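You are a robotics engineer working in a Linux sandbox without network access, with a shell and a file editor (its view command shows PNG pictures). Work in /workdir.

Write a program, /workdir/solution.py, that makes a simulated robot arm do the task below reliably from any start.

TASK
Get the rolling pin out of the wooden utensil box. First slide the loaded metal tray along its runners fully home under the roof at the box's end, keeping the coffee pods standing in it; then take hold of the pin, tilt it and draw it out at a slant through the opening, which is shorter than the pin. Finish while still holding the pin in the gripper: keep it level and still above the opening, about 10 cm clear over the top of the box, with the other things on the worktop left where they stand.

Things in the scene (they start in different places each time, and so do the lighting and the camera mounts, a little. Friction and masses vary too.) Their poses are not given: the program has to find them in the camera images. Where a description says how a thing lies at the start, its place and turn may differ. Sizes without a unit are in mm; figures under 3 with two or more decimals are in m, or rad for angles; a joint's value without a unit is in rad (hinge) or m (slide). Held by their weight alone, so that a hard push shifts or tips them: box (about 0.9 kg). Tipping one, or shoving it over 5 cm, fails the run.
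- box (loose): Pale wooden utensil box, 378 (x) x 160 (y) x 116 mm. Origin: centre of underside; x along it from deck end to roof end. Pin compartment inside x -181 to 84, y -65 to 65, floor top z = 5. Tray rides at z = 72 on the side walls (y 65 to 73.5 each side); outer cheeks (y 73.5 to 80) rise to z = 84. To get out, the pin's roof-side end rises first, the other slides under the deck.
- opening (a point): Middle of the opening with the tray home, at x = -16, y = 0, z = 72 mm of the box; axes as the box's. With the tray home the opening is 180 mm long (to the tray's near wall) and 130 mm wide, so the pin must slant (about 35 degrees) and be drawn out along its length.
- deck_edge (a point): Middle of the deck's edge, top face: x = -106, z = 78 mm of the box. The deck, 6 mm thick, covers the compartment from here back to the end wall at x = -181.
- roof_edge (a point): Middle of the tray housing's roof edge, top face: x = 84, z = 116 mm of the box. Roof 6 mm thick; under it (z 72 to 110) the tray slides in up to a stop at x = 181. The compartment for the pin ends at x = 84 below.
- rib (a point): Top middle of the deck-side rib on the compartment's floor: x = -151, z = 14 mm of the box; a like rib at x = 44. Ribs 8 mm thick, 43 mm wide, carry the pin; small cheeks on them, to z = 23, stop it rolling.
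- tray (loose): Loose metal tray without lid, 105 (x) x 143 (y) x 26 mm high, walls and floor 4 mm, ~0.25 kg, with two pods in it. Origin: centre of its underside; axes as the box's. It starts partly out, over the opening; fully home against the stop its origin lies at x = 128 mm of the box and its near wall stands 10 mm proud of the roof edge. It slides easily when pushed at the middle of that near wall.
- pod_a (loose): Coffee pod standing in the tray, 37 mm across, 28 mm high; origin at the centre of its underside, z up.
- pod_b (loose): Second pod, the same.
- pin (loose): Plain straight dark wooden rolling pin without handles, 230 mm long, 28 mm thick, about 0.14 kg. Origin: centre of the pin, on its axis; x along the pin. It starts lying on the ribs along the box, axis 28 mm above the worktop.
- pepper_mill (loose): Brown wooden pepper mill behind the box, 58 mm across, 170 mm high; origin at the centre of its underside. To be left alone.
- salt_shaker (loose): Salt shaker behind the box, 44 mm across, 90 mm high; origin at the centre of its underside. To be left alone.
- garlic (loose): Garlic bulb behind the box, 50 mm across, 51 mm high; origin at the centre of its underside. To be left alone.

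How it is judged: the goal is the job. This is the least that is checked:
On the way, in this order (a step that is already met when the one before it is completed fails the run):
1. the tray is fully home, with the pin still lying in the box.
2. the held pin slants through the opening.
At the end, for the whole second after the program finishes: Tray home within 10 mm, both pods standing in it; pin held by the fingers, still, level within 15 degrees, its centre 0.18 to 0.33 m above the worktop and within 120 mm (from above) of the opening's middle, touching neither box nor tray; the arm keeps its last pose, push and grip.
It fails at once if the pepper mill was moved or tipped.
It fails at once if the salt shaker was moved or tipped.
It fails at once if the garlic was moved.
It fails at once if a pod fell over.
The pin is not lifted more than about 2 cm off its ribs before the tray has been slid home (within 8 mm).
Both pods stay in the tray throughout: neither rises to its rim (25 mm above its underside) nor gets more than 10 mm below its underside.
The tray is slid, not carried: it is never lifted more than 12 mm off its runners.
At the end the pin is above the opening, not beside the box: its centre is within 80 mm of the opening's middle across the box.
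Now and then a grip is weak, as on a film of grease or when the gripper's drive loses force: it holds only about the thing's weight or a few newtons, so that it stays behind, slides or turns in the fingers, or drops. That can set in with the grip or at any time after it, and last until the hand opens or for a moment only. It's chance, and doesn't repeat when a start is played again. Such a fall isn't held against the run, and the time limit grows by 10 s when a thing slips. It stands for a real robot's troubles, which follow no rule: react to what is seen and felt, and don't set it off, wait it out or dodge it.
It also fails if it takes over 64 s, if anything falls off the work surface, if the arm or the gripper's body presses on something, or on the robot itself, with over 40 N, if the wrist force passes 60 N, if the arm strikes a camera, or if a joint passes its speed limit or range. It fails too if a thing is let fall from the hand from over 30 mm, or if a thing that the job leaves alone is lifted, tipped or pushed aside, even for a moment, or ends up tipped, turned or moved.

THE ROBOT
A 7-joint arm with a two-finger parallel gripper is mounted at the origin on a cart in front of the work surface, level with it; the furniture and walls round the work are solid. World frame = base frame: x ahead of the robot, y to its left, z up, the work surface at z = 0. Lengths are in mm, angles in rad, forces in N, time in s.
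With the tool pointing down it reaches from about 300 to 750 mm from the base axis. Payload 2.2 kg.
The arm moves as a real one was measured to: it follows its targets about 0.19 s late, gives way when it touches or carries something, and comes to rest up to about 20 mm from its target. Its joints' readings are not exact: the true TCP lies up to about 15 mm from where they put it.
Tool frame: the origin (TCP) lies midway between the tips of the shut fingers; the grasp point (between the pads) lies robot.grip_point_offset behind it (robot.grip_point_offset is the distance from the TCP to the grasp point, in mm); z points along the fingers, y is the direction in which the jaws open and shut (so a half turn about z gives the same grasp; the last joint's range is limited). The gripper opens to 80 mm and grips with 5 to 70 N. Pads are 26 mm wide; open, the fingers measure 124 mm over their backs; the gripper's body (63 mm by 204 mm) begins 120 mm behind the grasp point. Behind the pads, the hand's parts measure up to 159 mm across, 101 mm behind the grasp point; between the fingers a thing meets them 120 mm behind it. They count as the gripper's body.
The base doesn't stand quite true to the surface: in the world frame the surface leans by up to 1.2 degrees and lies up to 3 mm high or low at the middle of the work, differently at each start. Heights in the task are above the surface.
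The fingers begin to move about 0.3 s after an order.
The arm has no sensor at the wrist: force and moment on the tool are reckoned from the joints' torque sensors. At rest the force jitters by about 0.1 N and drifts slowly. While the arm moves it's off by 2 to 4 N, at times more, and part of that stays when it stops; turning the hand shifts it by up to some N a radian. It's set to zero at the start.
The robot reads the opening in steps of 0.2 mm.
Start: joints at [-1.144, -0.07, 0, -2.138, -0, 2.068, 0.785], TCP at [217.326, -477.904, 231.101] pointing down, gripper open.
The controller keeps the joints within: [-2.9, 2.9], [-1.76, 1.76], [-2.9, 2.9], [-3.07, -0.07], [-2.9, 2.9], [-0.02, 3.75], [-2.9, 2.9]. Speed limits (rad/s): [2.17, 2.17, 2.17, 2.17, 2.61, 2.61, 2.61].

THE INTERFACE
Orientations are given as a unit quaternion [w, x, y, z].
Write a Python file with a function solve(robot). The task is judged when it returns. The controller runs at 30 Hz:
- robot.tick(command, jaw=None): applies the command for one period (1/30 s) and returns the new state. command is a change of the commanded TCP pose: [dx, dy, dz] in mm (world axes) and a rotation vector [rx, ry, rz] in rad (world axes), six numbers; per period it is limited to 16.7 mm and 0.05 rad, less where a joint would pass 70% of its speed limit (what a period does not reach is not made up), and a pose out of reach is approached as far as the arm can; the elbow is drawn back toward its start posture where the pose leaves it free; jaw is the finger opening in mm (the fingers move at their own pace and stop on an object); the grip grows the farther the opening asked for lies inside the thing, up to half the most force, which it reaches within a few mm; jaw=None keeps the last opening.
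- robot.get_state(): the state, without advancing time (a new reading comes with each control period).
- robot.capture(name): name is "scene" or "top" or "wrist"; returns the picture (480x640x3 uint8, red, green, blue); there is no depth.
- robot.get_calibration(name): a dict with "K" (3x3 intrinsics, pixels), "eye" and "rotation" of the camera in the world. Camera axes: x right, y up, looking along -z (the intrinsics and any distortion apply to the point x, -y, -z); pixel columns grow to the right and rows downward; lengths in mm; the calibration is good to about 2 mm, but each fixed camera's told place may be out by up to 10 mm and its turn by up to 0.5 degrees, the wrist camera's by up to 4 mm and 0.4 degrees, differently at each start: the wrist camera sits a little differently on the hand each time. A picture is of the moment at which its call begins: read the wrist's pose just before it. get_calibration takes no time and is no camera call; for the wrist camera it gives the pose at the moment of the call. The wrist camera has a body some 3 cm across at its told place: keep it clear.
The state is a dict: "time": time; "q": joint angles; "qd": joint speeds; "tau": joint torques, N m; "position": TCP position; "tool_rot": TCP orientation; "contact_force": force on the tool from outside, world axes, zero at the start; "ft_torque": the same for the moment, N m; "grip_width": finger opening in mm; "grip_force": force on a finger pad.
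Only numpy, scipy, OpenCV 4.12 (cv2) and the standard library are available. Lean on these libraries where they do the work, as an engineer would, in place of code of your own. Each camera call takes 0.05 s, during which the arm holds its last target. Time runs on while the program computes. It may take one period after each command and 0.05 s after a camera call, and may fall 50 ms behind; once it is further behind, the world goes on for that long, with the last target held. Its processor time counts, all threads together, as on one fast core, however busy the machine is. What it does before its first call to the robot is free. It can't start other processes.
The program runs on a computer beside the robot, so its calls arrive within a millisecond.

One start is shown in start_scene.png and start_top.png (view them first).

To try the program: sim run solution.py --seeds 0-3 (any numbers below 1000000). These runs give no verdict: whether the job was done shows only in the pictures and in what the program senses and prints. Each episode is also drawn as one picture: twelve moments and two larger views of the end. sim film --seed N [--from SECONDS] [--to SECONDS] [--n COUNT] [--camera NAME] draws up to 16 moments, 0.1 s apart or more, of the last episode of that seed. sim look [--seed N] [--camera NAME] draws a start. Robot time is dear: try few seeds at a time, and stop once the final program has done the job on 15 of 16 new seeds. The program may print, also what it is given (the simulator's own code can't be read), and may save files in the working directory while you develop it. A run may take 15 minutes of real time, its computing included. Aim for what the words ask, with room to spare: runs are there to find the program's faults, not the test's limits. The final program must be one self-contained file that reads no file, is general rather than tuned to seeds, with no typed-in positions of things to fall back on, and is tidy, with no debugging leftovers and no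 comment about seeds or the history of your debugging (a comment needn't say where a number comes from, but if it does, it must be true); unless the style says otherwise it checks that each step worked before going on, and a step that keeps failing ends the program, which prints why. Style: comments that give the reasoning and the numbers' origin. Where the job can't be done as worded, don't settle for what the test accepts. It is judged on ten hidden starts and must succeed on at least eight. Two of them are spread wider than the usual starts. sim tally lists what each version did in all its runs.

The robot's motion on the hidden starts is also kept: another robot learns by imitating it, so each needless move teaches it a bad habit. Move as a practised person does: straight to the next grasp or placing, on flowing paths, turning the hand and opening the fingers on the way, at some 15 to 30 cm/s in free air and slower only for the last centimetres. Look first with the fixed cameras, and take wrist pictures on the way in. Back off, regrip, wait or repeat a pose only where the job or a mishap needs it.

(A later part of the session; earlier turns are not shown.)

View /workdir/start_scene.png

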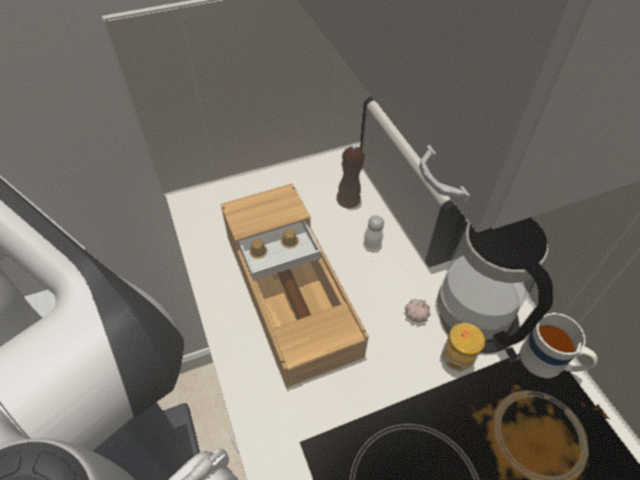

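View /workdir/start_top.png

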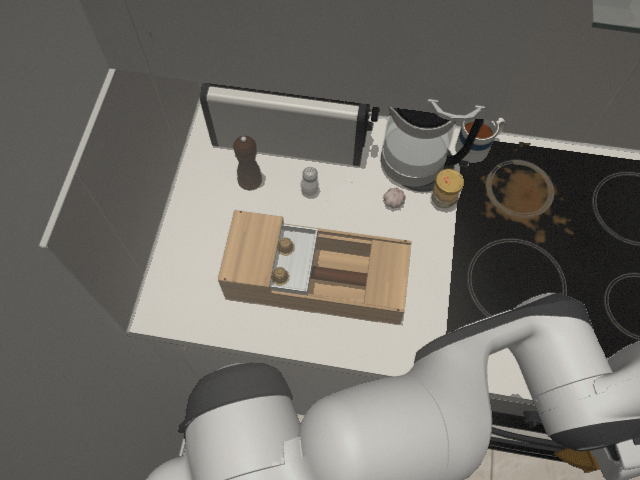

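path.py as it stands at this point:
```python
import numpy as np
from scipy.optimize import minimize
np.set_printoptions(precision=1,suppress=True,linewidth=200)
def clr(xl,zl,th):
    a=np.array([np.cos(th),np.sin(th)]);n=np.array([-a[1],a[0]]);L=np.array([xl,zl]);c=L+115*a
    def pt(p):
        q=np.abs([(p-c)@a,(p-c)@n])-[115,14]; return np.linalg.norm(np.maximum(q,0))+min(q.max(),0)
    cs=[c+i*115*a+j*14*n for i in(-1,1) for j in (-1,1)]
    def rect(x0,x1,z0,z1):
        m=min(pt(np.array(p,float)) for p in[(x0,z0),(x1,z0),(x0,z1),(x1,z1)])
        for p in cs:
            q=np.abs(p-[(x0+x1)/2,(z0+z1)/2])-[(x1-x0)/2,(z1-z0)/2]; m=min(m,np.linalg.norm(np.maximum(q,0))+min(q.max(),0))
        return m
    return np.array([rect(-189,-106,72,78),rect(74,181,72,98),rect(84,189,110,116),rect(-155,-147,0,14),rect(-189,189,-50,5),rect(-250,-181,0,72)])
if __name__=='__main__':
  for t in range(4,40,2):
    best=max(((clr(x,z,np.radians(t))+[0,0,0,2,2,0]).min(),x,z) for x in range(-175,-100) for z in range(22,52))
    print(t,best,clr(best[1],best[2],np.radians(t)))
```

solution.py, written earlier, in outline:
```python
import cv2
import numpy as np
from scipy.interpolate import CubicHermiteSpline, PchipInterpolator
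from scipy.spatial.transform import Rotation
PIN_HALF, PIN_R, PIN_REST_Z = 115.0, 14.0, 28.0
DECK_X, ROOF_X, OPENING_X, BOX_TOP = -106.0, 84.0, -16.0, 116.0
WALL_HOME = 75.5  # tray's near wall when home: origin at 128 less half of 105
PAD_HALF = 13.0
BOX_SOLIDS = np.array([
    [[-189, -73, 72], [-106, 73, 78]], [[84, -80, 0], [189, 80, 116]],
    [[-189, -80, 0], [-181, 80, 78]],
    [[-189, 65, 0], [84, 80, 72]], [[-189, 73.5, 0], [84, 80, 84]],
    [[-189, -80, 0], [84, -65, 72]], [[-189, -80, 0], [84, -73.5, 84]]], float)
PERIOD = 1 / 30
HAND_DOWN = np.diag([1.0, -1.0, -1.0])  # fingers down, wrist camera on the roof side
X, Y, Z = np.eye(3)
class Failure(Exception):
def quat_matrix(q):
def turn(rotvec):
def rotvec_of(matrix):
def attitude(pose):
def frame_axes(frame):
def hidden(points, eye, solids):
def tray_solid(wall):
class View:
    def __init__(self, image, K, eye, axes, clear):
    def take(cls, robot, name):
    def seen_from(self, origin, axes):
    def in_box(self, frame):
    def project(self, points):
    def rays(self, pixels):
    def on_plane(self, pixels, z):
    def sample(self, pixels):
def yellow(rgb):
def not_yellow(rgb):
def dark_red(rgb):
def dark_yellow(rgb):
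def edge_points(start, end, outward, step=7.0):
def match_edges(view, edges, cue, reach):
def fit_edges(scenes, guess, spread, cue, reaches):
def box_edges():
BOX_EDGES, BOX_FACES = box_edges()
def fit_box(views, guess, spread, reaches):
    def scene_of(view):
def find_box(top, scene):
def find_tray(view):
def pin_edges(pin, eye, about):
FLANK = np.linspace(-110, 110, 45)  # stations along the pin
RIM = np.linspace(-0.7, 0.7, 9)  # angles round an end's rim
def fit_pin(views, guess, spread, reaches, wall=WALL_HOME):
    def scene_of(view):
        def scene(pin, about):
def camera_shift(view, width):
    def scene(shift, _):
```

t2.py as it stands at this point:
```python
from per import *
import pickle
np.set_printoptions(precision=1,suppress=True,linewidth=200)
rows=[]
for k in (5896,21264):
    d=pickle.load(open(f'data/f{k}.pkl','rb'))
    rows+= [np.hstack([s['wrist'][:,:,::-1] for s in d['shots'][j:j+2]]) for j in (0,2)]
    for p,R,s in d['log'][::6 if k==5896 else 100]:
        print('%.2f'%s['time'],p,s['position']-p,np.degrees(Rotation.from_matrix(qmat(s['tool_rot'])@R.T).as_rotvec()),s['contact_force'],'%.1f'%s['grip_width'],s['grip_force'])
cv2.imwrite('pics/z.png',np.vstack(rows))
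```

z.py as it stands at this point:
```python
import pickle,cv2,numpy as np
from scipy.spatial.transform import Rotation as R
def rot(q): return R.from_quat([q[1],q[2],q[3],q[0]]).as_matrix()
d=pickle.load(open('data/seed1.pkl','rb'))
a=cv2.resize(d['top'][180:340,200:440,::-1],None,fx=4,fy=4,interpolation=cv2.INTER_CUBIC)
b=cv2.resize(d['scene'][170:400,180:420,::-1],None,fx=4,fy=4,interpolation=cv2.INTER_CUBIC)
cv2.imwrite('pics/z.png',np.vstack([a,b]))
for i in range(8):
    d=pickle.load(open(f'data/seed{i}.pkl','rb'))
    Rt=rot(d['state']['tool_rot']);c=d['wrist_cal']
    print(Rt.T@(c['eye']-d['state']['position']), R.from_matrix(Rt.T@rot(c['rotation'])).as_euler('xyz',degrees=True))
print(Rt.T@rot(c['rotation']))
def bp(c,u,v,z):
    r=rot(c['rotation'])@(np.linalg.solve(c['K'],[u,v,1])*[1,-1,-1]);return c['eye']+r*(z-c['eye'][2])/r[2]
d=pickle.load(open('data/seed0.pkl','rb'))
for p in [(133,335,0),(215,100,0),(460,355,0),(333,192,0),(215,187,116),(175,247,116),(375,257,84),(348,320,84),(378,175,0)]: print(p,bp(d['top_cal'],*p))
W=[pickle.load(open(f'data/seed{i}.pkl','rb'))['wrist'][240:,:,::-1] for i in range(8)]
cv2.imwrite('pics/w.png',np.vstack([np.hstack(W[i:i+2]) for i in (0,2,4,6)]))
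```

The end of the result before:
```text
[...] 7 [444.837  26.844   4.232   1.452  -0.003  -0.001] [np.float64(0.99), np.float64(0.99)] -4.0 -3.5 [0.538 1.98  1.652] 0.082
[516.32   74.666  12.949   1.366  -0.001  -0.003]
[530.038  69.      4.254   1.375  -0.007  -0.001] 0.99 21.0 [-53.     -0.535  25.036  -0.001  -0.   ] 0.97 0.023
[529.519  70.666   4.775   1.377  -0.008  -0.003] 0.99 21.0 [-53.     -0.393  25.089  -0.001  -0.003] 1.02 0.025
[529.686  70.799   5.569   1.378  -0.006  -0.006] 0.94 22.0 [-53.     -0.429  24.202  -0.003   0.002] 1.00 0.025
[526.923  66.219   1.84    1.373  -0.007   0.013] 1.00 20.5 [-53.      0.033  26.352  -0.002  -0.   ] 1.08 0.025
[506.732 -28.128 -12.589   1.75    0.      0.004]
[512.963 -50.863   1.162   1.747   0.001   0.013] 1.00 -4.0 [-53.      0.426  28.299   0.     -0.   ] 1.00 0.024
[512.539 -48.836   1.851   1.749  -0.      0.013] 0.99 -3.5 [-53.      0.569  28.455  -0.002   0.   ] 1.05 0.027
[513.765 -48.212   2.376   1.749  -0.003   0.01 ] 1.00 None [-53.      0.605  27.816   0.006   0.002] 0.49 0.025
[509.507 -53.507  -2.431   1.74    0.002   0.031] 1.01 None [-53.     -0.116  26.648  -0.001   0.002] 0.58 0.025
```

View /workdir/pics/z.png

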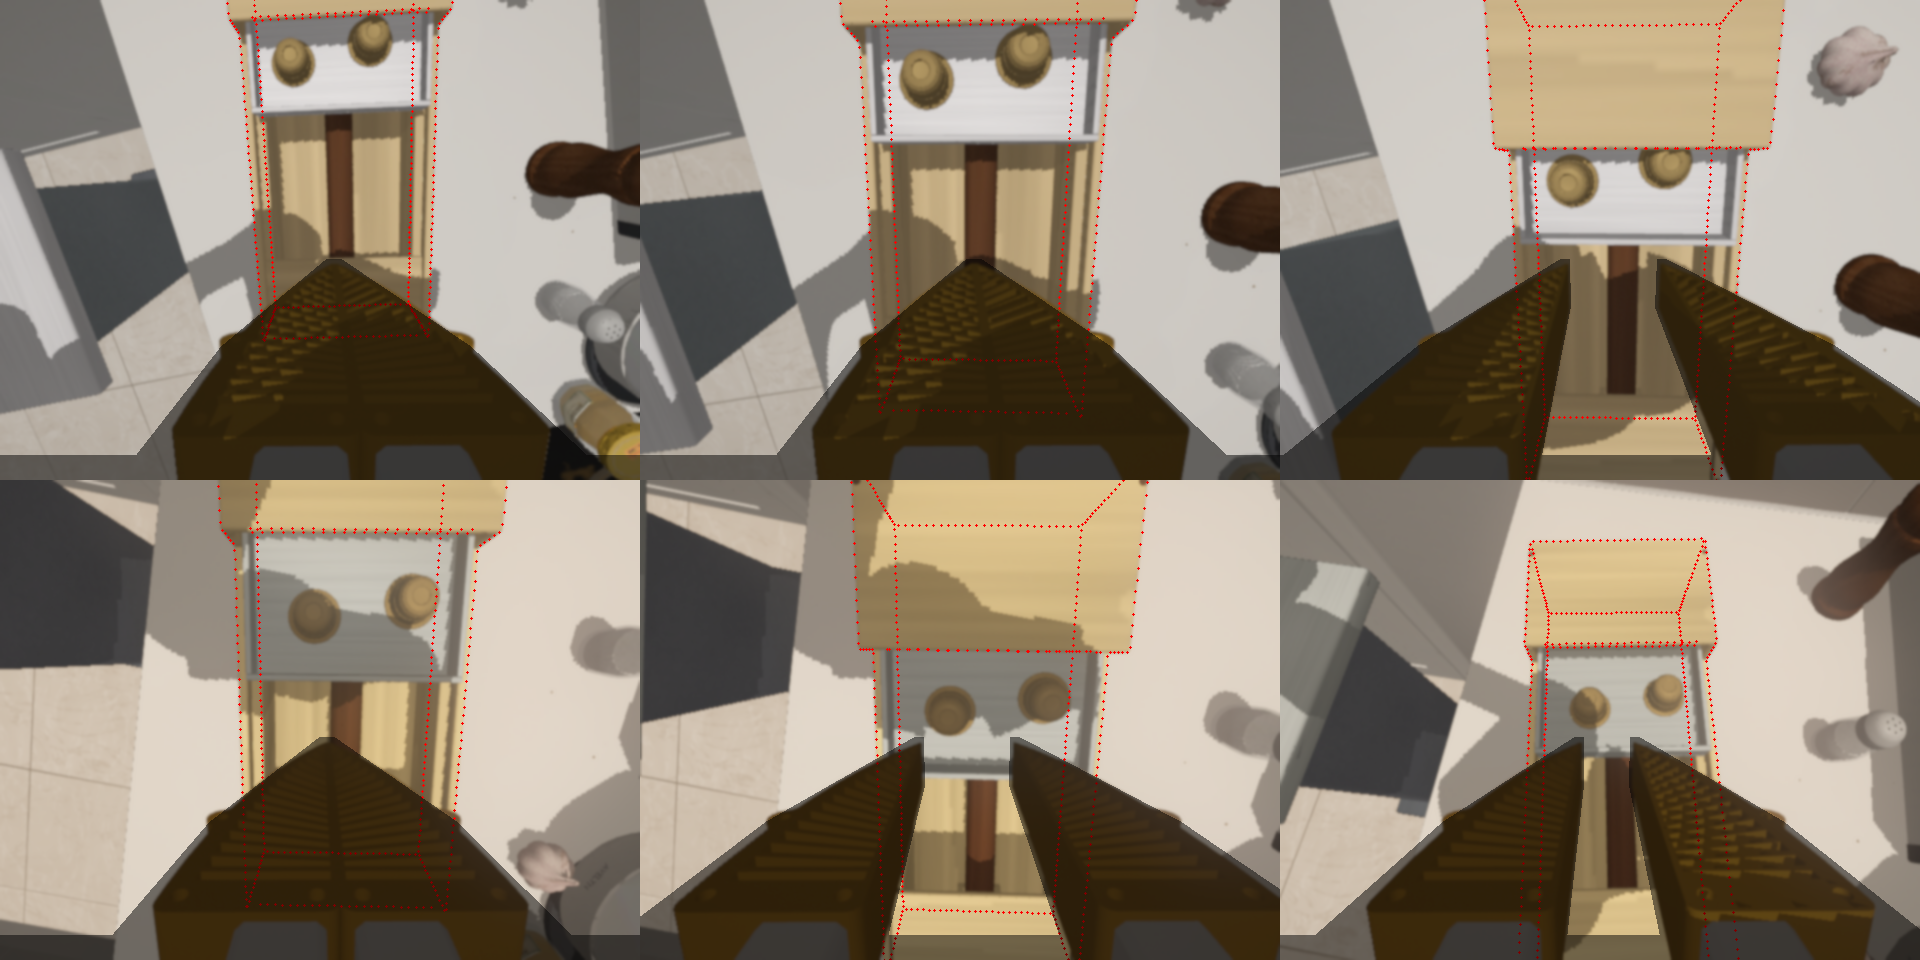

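```bash
cd /workdir; cp solution.py part_vision.py; cat > part_motion.py <<'E'


# -------------------------------------------------------------------- motion

def limited(vector, most):
    return vector * min(1.0, most / (np.linalg.norm(vector) + 1e-12))


def hand_in_world(pose, frame):
    axes = frame_axes(frame)
    return frame[:3] + axes @ pose[:3], axes @ attitude(pose) @ HAND_DOWN


class Arm:
    """Follows smooth paths given in the box's frame.

    Joint friction leaves the arm some 7 mm from its target, as much as the pin has to
    spare, so a PI loop compares the hand with where the plan was one lag ago.
    """
    LAG = 0.19
    GAIN, RESET = 1.0, 4.0  # proportional; integral, per s

    def __init__(self, robot, frame):
        self.robot, self.state = robot, robot.get_state()
        self.frame = frame  # best estimate of the box
        self.eased_frame = frame.copy()  # trails it, so that a new estimate makes no jerk
        self.jaw = None
        self.sent = self.state["position"].copy(), quat_matrix(self.state["tool_rot"])
        self.plan, self.velocity = self.pose(), np.zeros(5)
        # Unwrap the yaw so that the turn to the box leaves the last joint nearest mid-range.
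        q = self.state["q"]
        last_joint = q[6] + np.arctan2(frame[1], frame[0]) - q[0] + self.plan[3]
        self.plan[3] -= 2 * np.pi * np.round(last_joint / (2 * np.pi))
        self.trim = np.zeros(6)
        self.history = [np.r_[self.time, self.plan, frame]]

    @property
    def time(self):
        return self.robot.get_state()["time"]

    def pose(self):
        """The measured pose of the hand."""
        axes = frame_axes(self.frame)
        x = axes.T @ quat_matrix(self.state["tool_rot"])[:, 0]
        return np.r_[(self.state["position"] - self.frame[:3]) @ axes,
                     np.arctan2(x[1], x[0]), np.arcsin(x[2])]

    def force(self):
        return self.state["contact_force"] @ frame_axes(self.frame)

    def step(self):
        """Command the planned pose for one period."""
        self.state = self.robot.get_state()
        now = self.state["time"]
        self.eased_frame += 0.2 * (self.frame - self.eased_frame)
        self.history = self.history[-12:] + [np.r_[now + PERIOD, self.plan, self.eased_frame]]
        past = np.array(self.history)
        due = np.array([np.interp(now - self.LAG, past[:, 0], column) for column in past.T[1:]])
        position, rotation = hand_in_world(due[:5], due[5:])
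        error = np.r_[position - self.state["position"],
                      rotvec_of(rotation @ quat_matrix(self.state["tool_rot"]).T)]
        # The trim need cover no more than the 20 mm by which the arm may fall short.
        self.trim += self.RESET * PERIOD * error
        self.trim = np.r_[limited(self.trim[:3], 22.0), limited(self.trim[3:], 0.08)]
        fix = self.trim + self.GAIN * np.r_[limited(error[:3], 10.0), limited(error[3:], 0.04)]
        position, rotation = hand_in_world(self.plan, self.eased_frame)
        # Stay inside the controller's limits, which would drop the excess unannounced.
        move = limited(position + fix[:3] - self.sent[0], 16.0)
        spin = limited(rotvec_of(turn(fix[3:]) @ rotation @ self.sent[1].T), 0.049)
        self.sent = self.sent[0] + move, turn(spin) @ self.sent[1]
        self.state = self.robot.tick(np.r_[move, spin], self.jaw)

    def follow(self, durations, poses, end_velocity=(0, 0, 0)):
        """Flow on from the present plan through the poses; yields the time left each period."""
        times = np.r_[0, np.cumsum(durations)]
        poses = np.vstack([self.plan, poses])
        slopes = PchipInterpolator(times, poses)(times, 1)  # no overshoot between poses
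        slopes[0], slopes[-1] = self.velocity, np.r_[end_velocity, 0, 0]
        path = CubicHermiteSpline(times, poses, slopes)
        t = 0.0
        while t < times[-1]:
            # Make up the time a picture took, but not a long pause.
            t = min(t + min(self.time + PERIOD - self.history[-1][0], 0.09), times[-1])
            self.plan, self.velocity = path(t), path(t, 1)
            self.step()
            yield times[-1] - t

    def move(self, *path):
        for _ in self.follow(*path):
            pass

    def hold(self, seconds):
        """Keep the planned pose; yields each period."""
        self.velocity = np.zeros(5)
        end = self.time + seconds
        while self.time < end:
            self.step()
            yield

    def time_to(self, pose, speed, least=0.4):
        """A duration for the way to a pose at a mean speed, turning at 0.9 rad/s at most."""
        way = np.asarray(pose) - self.plan
        return max(np.linalg.norm(way[:3]) / speed, np.linalg.norm(way[3:]) / 0.9, least)
E
cat > part_job.py <<'E'


# ------------------------------------------------------------------- the job

JAW_OPEN = 50.0  # 11 mm free each side of the pin, and the fingers' backs clear the walls
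PUSH_SLANT = 0.14  # tips lead: the fingers clear the roof and the camera sees its edge
PUSH_Z = 83.0  # puts the tips' leading corners at the middle of the wall (72 to 98)
GRIP_DEPTH = 16.0  # pin's axis behind the tips: well on the pads, tips 7 mm off the floor
FINAL_PIN = np.array([OPENING_X, 0, BOX_TOP + 100 + PIN_R, 0, 0])  # 10 cm clear of the box

WAY_OUT = np.array([
    (0.45, -166, 35, 5), (0.45, -163, 34, 12), (0.40, -157, 32.5, 17.5), (0.30, -150, 31, 21),
    (0.30, -141, 29.5, 25), (0.30, -123, 32, 30), (0.28, -101, 39, 35), (0.28, -85, 64, 33),
    (0.35, -88, 118, 22)])


def pin_from_low_end(x, z, degrees):
    slant = np.radians(degrees)
    return np.array([x + PIN_HALF * np.cos(slant), 0, z + PIN_HALF * np.sin(slant), 0, slant])


def relative(pin, hand):
    """The pin's pose in the hand (with the hand's axes as those of its pose)."""
    return np.r_[(pin[:3] - hand[:3]) @ attitude(hand), pin[3:] - hand[3:]]


def pin_for(hand, grip):
    return np.r_[hand[:3] + attitude(hand) @ grip[:3], hand[3:] + grip[3:]]


def hand_for(pin, grip):
    hand = np.r_[0, 0, 0, pin[3:] - grip[3:]]
    hand[:3] = pin[:3] - attitude(hand) @ grip[:3]
    return hand


class Job:
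    def __init__(self, robot):
        self.robot = robot
        top, scene = View.take(robot, "top"), View.take(robot, "scene")
        state = robot.get_state()
        fingers = View.take(robot, "wrist").seen_from(state["position"], quat_matrix(state["tool_rot"]))
        self.camera_shift = camera_shift(fingers, state["grip_width"])
        frame = find_box(top, scene)
        own = fit_box([top], frame, [10, 10, 10, 0.02, 0.01, 0.01], (10, 4))[0]
        self.wall = find_tray(top.in_box(own))
        self.arm = Arm(robot, frame)

    def wrist_view(self):
        self.arm.state = state = self.robot.get_state()
        view = View.take(self.robot, "wrist")
        tool = quat_matrix(state["tool_rot"])
        view.eye += tool @ self.camera_shift
        mask_fingers(view.seen_from(state["position"], tool), state["grip_width"])
        return view

    def look_at_box(self, first=False):
        view = self.wrist_view()
        if first:
            fit = fit_box([view], self.arm.frame, [20, 20, 10, 0.03, 0.015, 0.015], (48, 14, 4))
        else:
            fit = fit_box([view], self.arm.frame, [6, 6, 3, 0.015, 0.006, 0.006], (16, 4))
        print('box',self.arm.time,fit,self.arm.pose())
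        if fit[1] < 0.5:
            return None
        self.arm.frame = fit[0]
        return view.in_box(fit[0])

    def run(self):
        arm=self.arm
        arm.jaw=JAW_OPEN
        look=[max(self.wall-50,-45),0,175,0,PUSH_SLANT]
        arm.move([arm.time_to(look,210)],[look],(50,0,-100))
        v=self.look_at_box(True); print('wall',self.wall,find_tray(v))
        arm.move([.45],[[self.wall-36,0,122,0,PUSH_SLANT]],(20,0,-110))
        v=self.look_at_box(); self.wall=find_tray(v); print('wall',self.wall)
        end=WALL_HOME-PAD_HALF+1.5
        P=lambda x,z=PUSH_Z:[x,0,z,0,PUSH_SLANT]
        arm.move([.5,.3,(end-8-(self.wall-13))/75,.35],[P(self.wall-25,PUSH_Z+3),P(self.wall-13),P(end-8),P(end)])
        for _ in arm.hold(.8):
            if arm.pose()[0]>end-1: break
        print('pushed',arm.time,arm.pose())
        arm.move([.7],[[-12,0,72,0,0.04]],(-110,0,-70))
        v=self.look_at_box(); print('wall',find_tray(v))
        pin,share,end=fit_pin([v],[-53,0,28,0,0],[15,3,1,.02,.005],(28,8,3)); print('pin',pin,share,end)
        grip=np.array([0,0,GRIP_DEPTH,0,0]); pin[2]=28;pin[4]=0
        for left in arm.follow([.95],[hand_for(pin,grip)]):
            if left<0.1: arm.jaw=0
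        for _ in arm.hold(1.5):
            if arm.state['grip_force']>25: break
        v=self.look_at_box(); print('wall',find_tray(v))
        pin,share,end=fit_pin([v],pin,[5,3,1,.02,.005],(12,3)); print('pin',pin,share,end)
        grip=relative(pin,arm.pose()); print('grip',grip,arm.state['grip_width'],arm.state['grip_force'])
        grip[[1,3]]=0
        way=[hand_for(pin_from_low_end(*w[1:]),grip) for w in WAY_OUT]+[hand_for(FINAL_PIN,grip)]
        last=arm.time
        def check():
            v=self.wrist_view().in_box(arm.frame); h=arm.pose()
            p,share,end=fit_pin([v],pin_for(h,grip),[10,3,5,.03,.1],(14,4))
            print('%.2f'%arm.time,relative(p,h),'%.2f'%share,end,arm.state['grip_width'],'%.1f'%arm.state['grip_force'],arm.force())
        for left in arm.follow(np.r_[WAY_OUT[:,0],.9],way):
            if arm.time-last>.4: check(); last=arm.time
        for _ in arm.hold(.4): pass
        check()


def solve(robot):
    np.set_printoptions(precision=3,suppress=True,linewidth=200)
    Job(robot).run()
E
cat > part_dev.py <<'E'

# ---- development harness: records states and pictures ----
import pickle as _p
_solve=solve
class _Rec:
    def __init__(s,r): s.r=r; s.log=[]; s.shots=[]; s.grip_point_offset=r.grip_point_offset; s.arm=None
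    def get_state(s): return s.r.get_state()
    def get_calibration(s,n): return s.r.get_calibration(n)
    def capture(s,n):
        e={'state':s.r.get_state(),n+'_cal':s.r.get_calibration(n),'name':n}; e[n]=s.r.capture(n)
        e['frame']=None if s.arm is None else s.arm.frame.copy(); s.shots.append(e); return e[n]
    def tick(s,c,jaw=None):
        jaw=_hook(s,jaw)
        st=s.r.tick(c,jaw); a=s.arm
        s.log.append(dict(st,cmd=c,jaw=jaw,plan=a.plan.copy(),frame=a.frame.copy(),eased=a.eased_frame.copy(),trim=a.trim.copy())); return st
def _hook(s,jaw): return jaw
def solve(robot):
    np.set_printoptions(precision=3,suppress=True,linewidth=200)
    rec=_Rec(robot); init=Arm.__init__
    def ini(self,*a): init(self,*a); rec.arm=self
    Arm.__init__=ini
    key=int(abs(robot.get_calibration('top')['eye'][0])*1000); print('key',key)
    try: _solve(rec)
    finally:
        Arm.__init__=init
        _p.dump(dict(log=rec.log,shots=rec.shots),open('/workdir/data/r%d.pkl'%key,'wb'))
E
cat > build.sh <<'E'
cat part_vision.py part_motion.py part_job.py > solution.py; cat solution.py part_dev.py > dev.py
E
sh build.sh; sim run dev.py --seeds 0-1
```

```text
seed 0: ran (13.52 s, 0.06 s of it while the program computed)
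  peaks (forces smoothed over 0.04 s; joint_speed as a share of its limit): {'wrist_N': 2.07, 'joint_speed': 0.45}
  printed:
    key 5896
    box 3.0667 (array([529.319,  67.476,   5.421,   1.374,  -0.006,   0.009]), np.float64(0.992)) [-46.406   1.926 193.883  -0.031   0.137]
    wall 21.0 21.5
    box 3.5167 (array([529.166,  68.797,   5.207,   1.377,  -0.007,   0.007]), np.float64(0.9782608695652174)) [-15.715   1.678 148.984   0.003   0.158]
    wall 21.0
    pushed 5.5167 [63.107 -0.892 82.484 -0.     0.14 ]
    box 6.2667 (array([528.621,  70.602,   6.108,   1.379,  -0.007,   0.003]), np.float64(0.987012987012987)) [16.365 -6.844 79.193 -0.001  0.061]
    wall 76.0
    pin [-45.277  -0.148  27.618  -0.002  -0.   ] 0.9775280898876404 True
    box 7.75 (array([527.484,  70.83 ,   5.749,   1.378,  -0.007,  -0.003]), np.float64(1.024390243902439)) [-44.914   0.322  11.936   0.001  -0.   ]
    wall None
    pin [-46.091  -0.679  27.652  -0.     -0.001] 0.9824561403508771 True
    grip [-1.332  0.199 15.095 -0.002  0.005] 24.990000000000002 35.09691908955574
    8.20 [-0.2   -0.24  10.918  0.001 -0.008] 0.98 True 24.990000000000002 35.0 [-10.991   5.047  -1.447]
    8.65 [ 0.006 -0.056 11.749 -0.001 -0.007] 1.02 True 24.990000000000002 35.0 [-12.817   3.845  -3.168]
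    9.10 [-0.151 -0.093 12.151 -0.001 -0.004] 0.94 True 24.990000000000002 35.0 [-13.045   5.321  -4.67 ]
    9.55 [-0.33  -0.153 11.698  0.     0.005] 0.95 True 24.990000000000002 35.0 [-10.743   3.772  -5.244]
    10.03 [-0.46  -0.22  11.248  0.002  0.014] 0.97 True 24.990000000000002 35.0 [-11.519   4.305  -4.631]
    10.52 [-0.258 -0.102 11.315  0.001  0.003] 1.00 True 24.990000000000002 35.0 [-9.902  3.449 -5.884]
    10.97 [-0.077 -0.353 11.22   0.001  0.002] 1.03 True 24.990000000000002 35.0 [-10.752   4.253  -5.284]
    11.42 [-0.185 -0.29  10.999  0.001  0.004] 1.03 True 24.990000000000002 35.0 [-12.249   4.838  -3.118]
    12.17 [-0.264 -0.247 10.399  0.002  0.017] 1.02 True 24.990000000000002 35.0 [-11.656   3.865  -1.906]
seed 1: ran (14.06 s, 0.06 s of it while the program computed)
  peaks (forces smoothed over 0.04 s; joint_speed as a share of its limit): {'wrist_N': 2.47, 'joint_speed': 0.38}
  printed:
    key 21264
    box 3.4917 (array([512.402, -52.623,   1.958,   1.745,   0.001,   0.032]), np.float64(1.0083333333333333)) [-55.117   5.488 190.311  -0.026   0.149]
    wall -3.5 -3.5
    box 3.975 (array([512.115, -50.978,   1.842,   1.747,   0.001,   0.03 ]), np.float64(1.0)) [-32.776   1.262 136.954   0.006   0.155]
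    wall -4.0
    pushed 6.1083 [64.155 -0.28  83.094  0.002  0.139]
    box 6.8583 (array([512.529, -48.489,   4.069,   1.75 ,   0.001,   0.026]), np.float64(1.0)) [15.381  4.189 83.146 -0.001  0.06 ]
    wall 76.0
    pin [-52.386   0.321  27.854  -0.001   0.   ] 0.9887640449438202 True
    box 8.3417 (array([511.756, -48.74 ,   2.633,   1.753,   0.001,   0.019]), np.float64(1.0)) [-51.708  -2.161   9.993   0.003  -0.   ]
    wall None
    pin [-52.07   -2.754  28.007   0.      0.   ] 0.9846153846153847 True
    grip [-0.613  0.029 16.227  0.001  0.007] 24.990000000000002 35.100945085287094
    8.79 [-0.672  0.033 16.216  0.001  0.009] 0.98 True 24.990000000000002 35.0 [ 9.32   1.578 -1.543]
    9.24 [-0.692  0.004 16.233  0.002  0.011] 1.00 True 24.990000000000002 35.0 [7.99  2.082 0.671]
    9.69 [-0.598  0.01  16.052  0.001  0.011] 1.02 True 24.990000000000002 35.0 [7.12  2.392 0.924]
    10.18 [-0.603 -0.033 15.891  0.001  0.015] 1.00 True 24.990000000000002 35.0 [7.155 2.349 1.296]
    10.66 [-0.763 -0.102 15.91   0.001  0.016] 1.00 True 24.990000000000002 35.0 [ 6.076  0.793 -1.037]
    11.14 [-0.689  0.095 15.997  0.001  0.011] 0.98 True 24.990000000000002 35.0 [ 6.128  3.357 -0.904]
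    11.59 [-0.624 -0.136 15.29   0.001  0.018] 0.98 True 24.990000000000002 35.0 [8.052 2.773 0.738]
    12.04 [-0.737 -0.178 15.639  0.001  0.019] 0.98 True 24.990000000000002 35.0 [ 7.424  2.666 -1.83 ]
    12.76 [-0.6   -0.06  14.658  0.002  0.03 ] 0.97 True 24.990000000000002 35.0 [9.406 2.674 0.14 ]
seed 0 drawn, picture: /workdir/pics/film_12_0.png
seed 1 drawn, picture: /workdir/pics/film_12_1.png
2 run
```

View /workdir/pics/film_12_0.png

```bash
cd /workdir; cat > plot.py <<'E'
import sys,pickle,numpy as np,cv2
from solution import *
from path import clr
def load(k): return pickle.load(open(f'data/r{k}.pkl','rb'))
def series(d):
    L=d['log']; t=np.array([l['time'] for l in L]); plan=np.array([l['plan'] for l in L]); M=[];F=[];roll=[]
    for l in L:
        A=frame_axes(l['eased']); R=A.T@quat_matrix(l['tool_rot']); x=R[:,0]
        M.append(np.r_[(l['position']-l['eased'][:3])@A,np.arctan2(x[1],x[0]),np.arcsin(x[2])]); F.append(l['contact_force']@A); roll.append(R[2,1])
    M=np.array(M); due=np.array([np.interp(t-.19,t,c) for c in plan.T]).T
    E=M-due; E[:,3]=(E[:,3]+np.pi)%(2*np.pi)-np.pi
    return t,M,E,np.array(F),np.array(roll)
def panel(t,Ys,lo,hi,name,W=900,H=170):
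    im=np.full((H,W,3),255,np.uint8); T=t[-1]
    for s in range(int(T)+1): cv2.line(im,(int(s/T*W),0),(int(s/T*W),H),(225,)*3); cv2.putText(im,str(s),(int(s/T*W),H-3),0,.35,(0,0,0))
    for y in np.linspace(lo,hi,5): cv2.line(im,(0,int((hi-y)/(hi-lo)*H)),(W,int((hi-y)/(hi-lo)*H)),(200,)*3)
    for y,c in zip(np.atleast_2d(Ys.T),[(0,0,255),(0,160,0),(255,0,0),(0,0,0)]): cv2.polylines(im,[np.c_[t/T*W,(hi-y)/(hi-lo)*H].astype(np.int32)],False,c,1,cv2.LINE_AA)
    cv2.putText(im,f'{name} [{lo},{hi}]',(5,12),0,.45,(0,0,0)); return im
if __name__=='__main__':
    cols=[]
    for k in sys.argv[1:]:
        d=load(k); t,M,E,F,roll=series(d); L=d['log']
        sp=np.linalg.norm(np.gradient(np.array([l['position'] for l in L]),t,axis=0),axis=1)
        cols.append(np.vstack([panel(t,M[:,:3],-100,300,k+' pos'),panel(t,E[:,:3],-10,10,'err'),panel(t,np.degrees(np.c_[E[:,3:],roll]),-4,4,'rot err'),panel(t,F-F[100],-10,10,'F'),panel(t,np.c_[sp,[l['grip_width']*4 for l in L],[l['grip_force']*4 for l in L]],0,400,'speed,w*4,f*4'),panel(t,np.array([l['cmd'][:3] for l in L]),-16,16,'cmd')]))
    cv2.imwrite('pics/z.png',np.hstack(cols))
E
python3 plot.py 5896 21264
cat > shots.py <<'E'
import sys,pickle,numpy as np,cv2
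d=pickle.load(open(f'data/r{sys.argv[1]}.pkl','rb')); a,b,c=[int(x) for x in sys.argv[2:5]]
ims=[]
for e in d['shots'][a:b:c]:
    im=cv2.resize(e[e['name']][:,:,::-1],(480,360)); cv2.putText(im,'%.2f'%e['state']['time'],(5,20),0,.6,(0,0,255),2); ims.append(im)
while len(ims)%4: ims.append(ims[0]*0)
cv2.imwrite('pics/w.png',np.vstack([np.hstack(ims[i:i+4]) for i in range(0,len(ims),4)]))
E
python3 shots.py 5896 3 15 1
```

View /workdir/pics/z.png

View /workdir/pics/w.png

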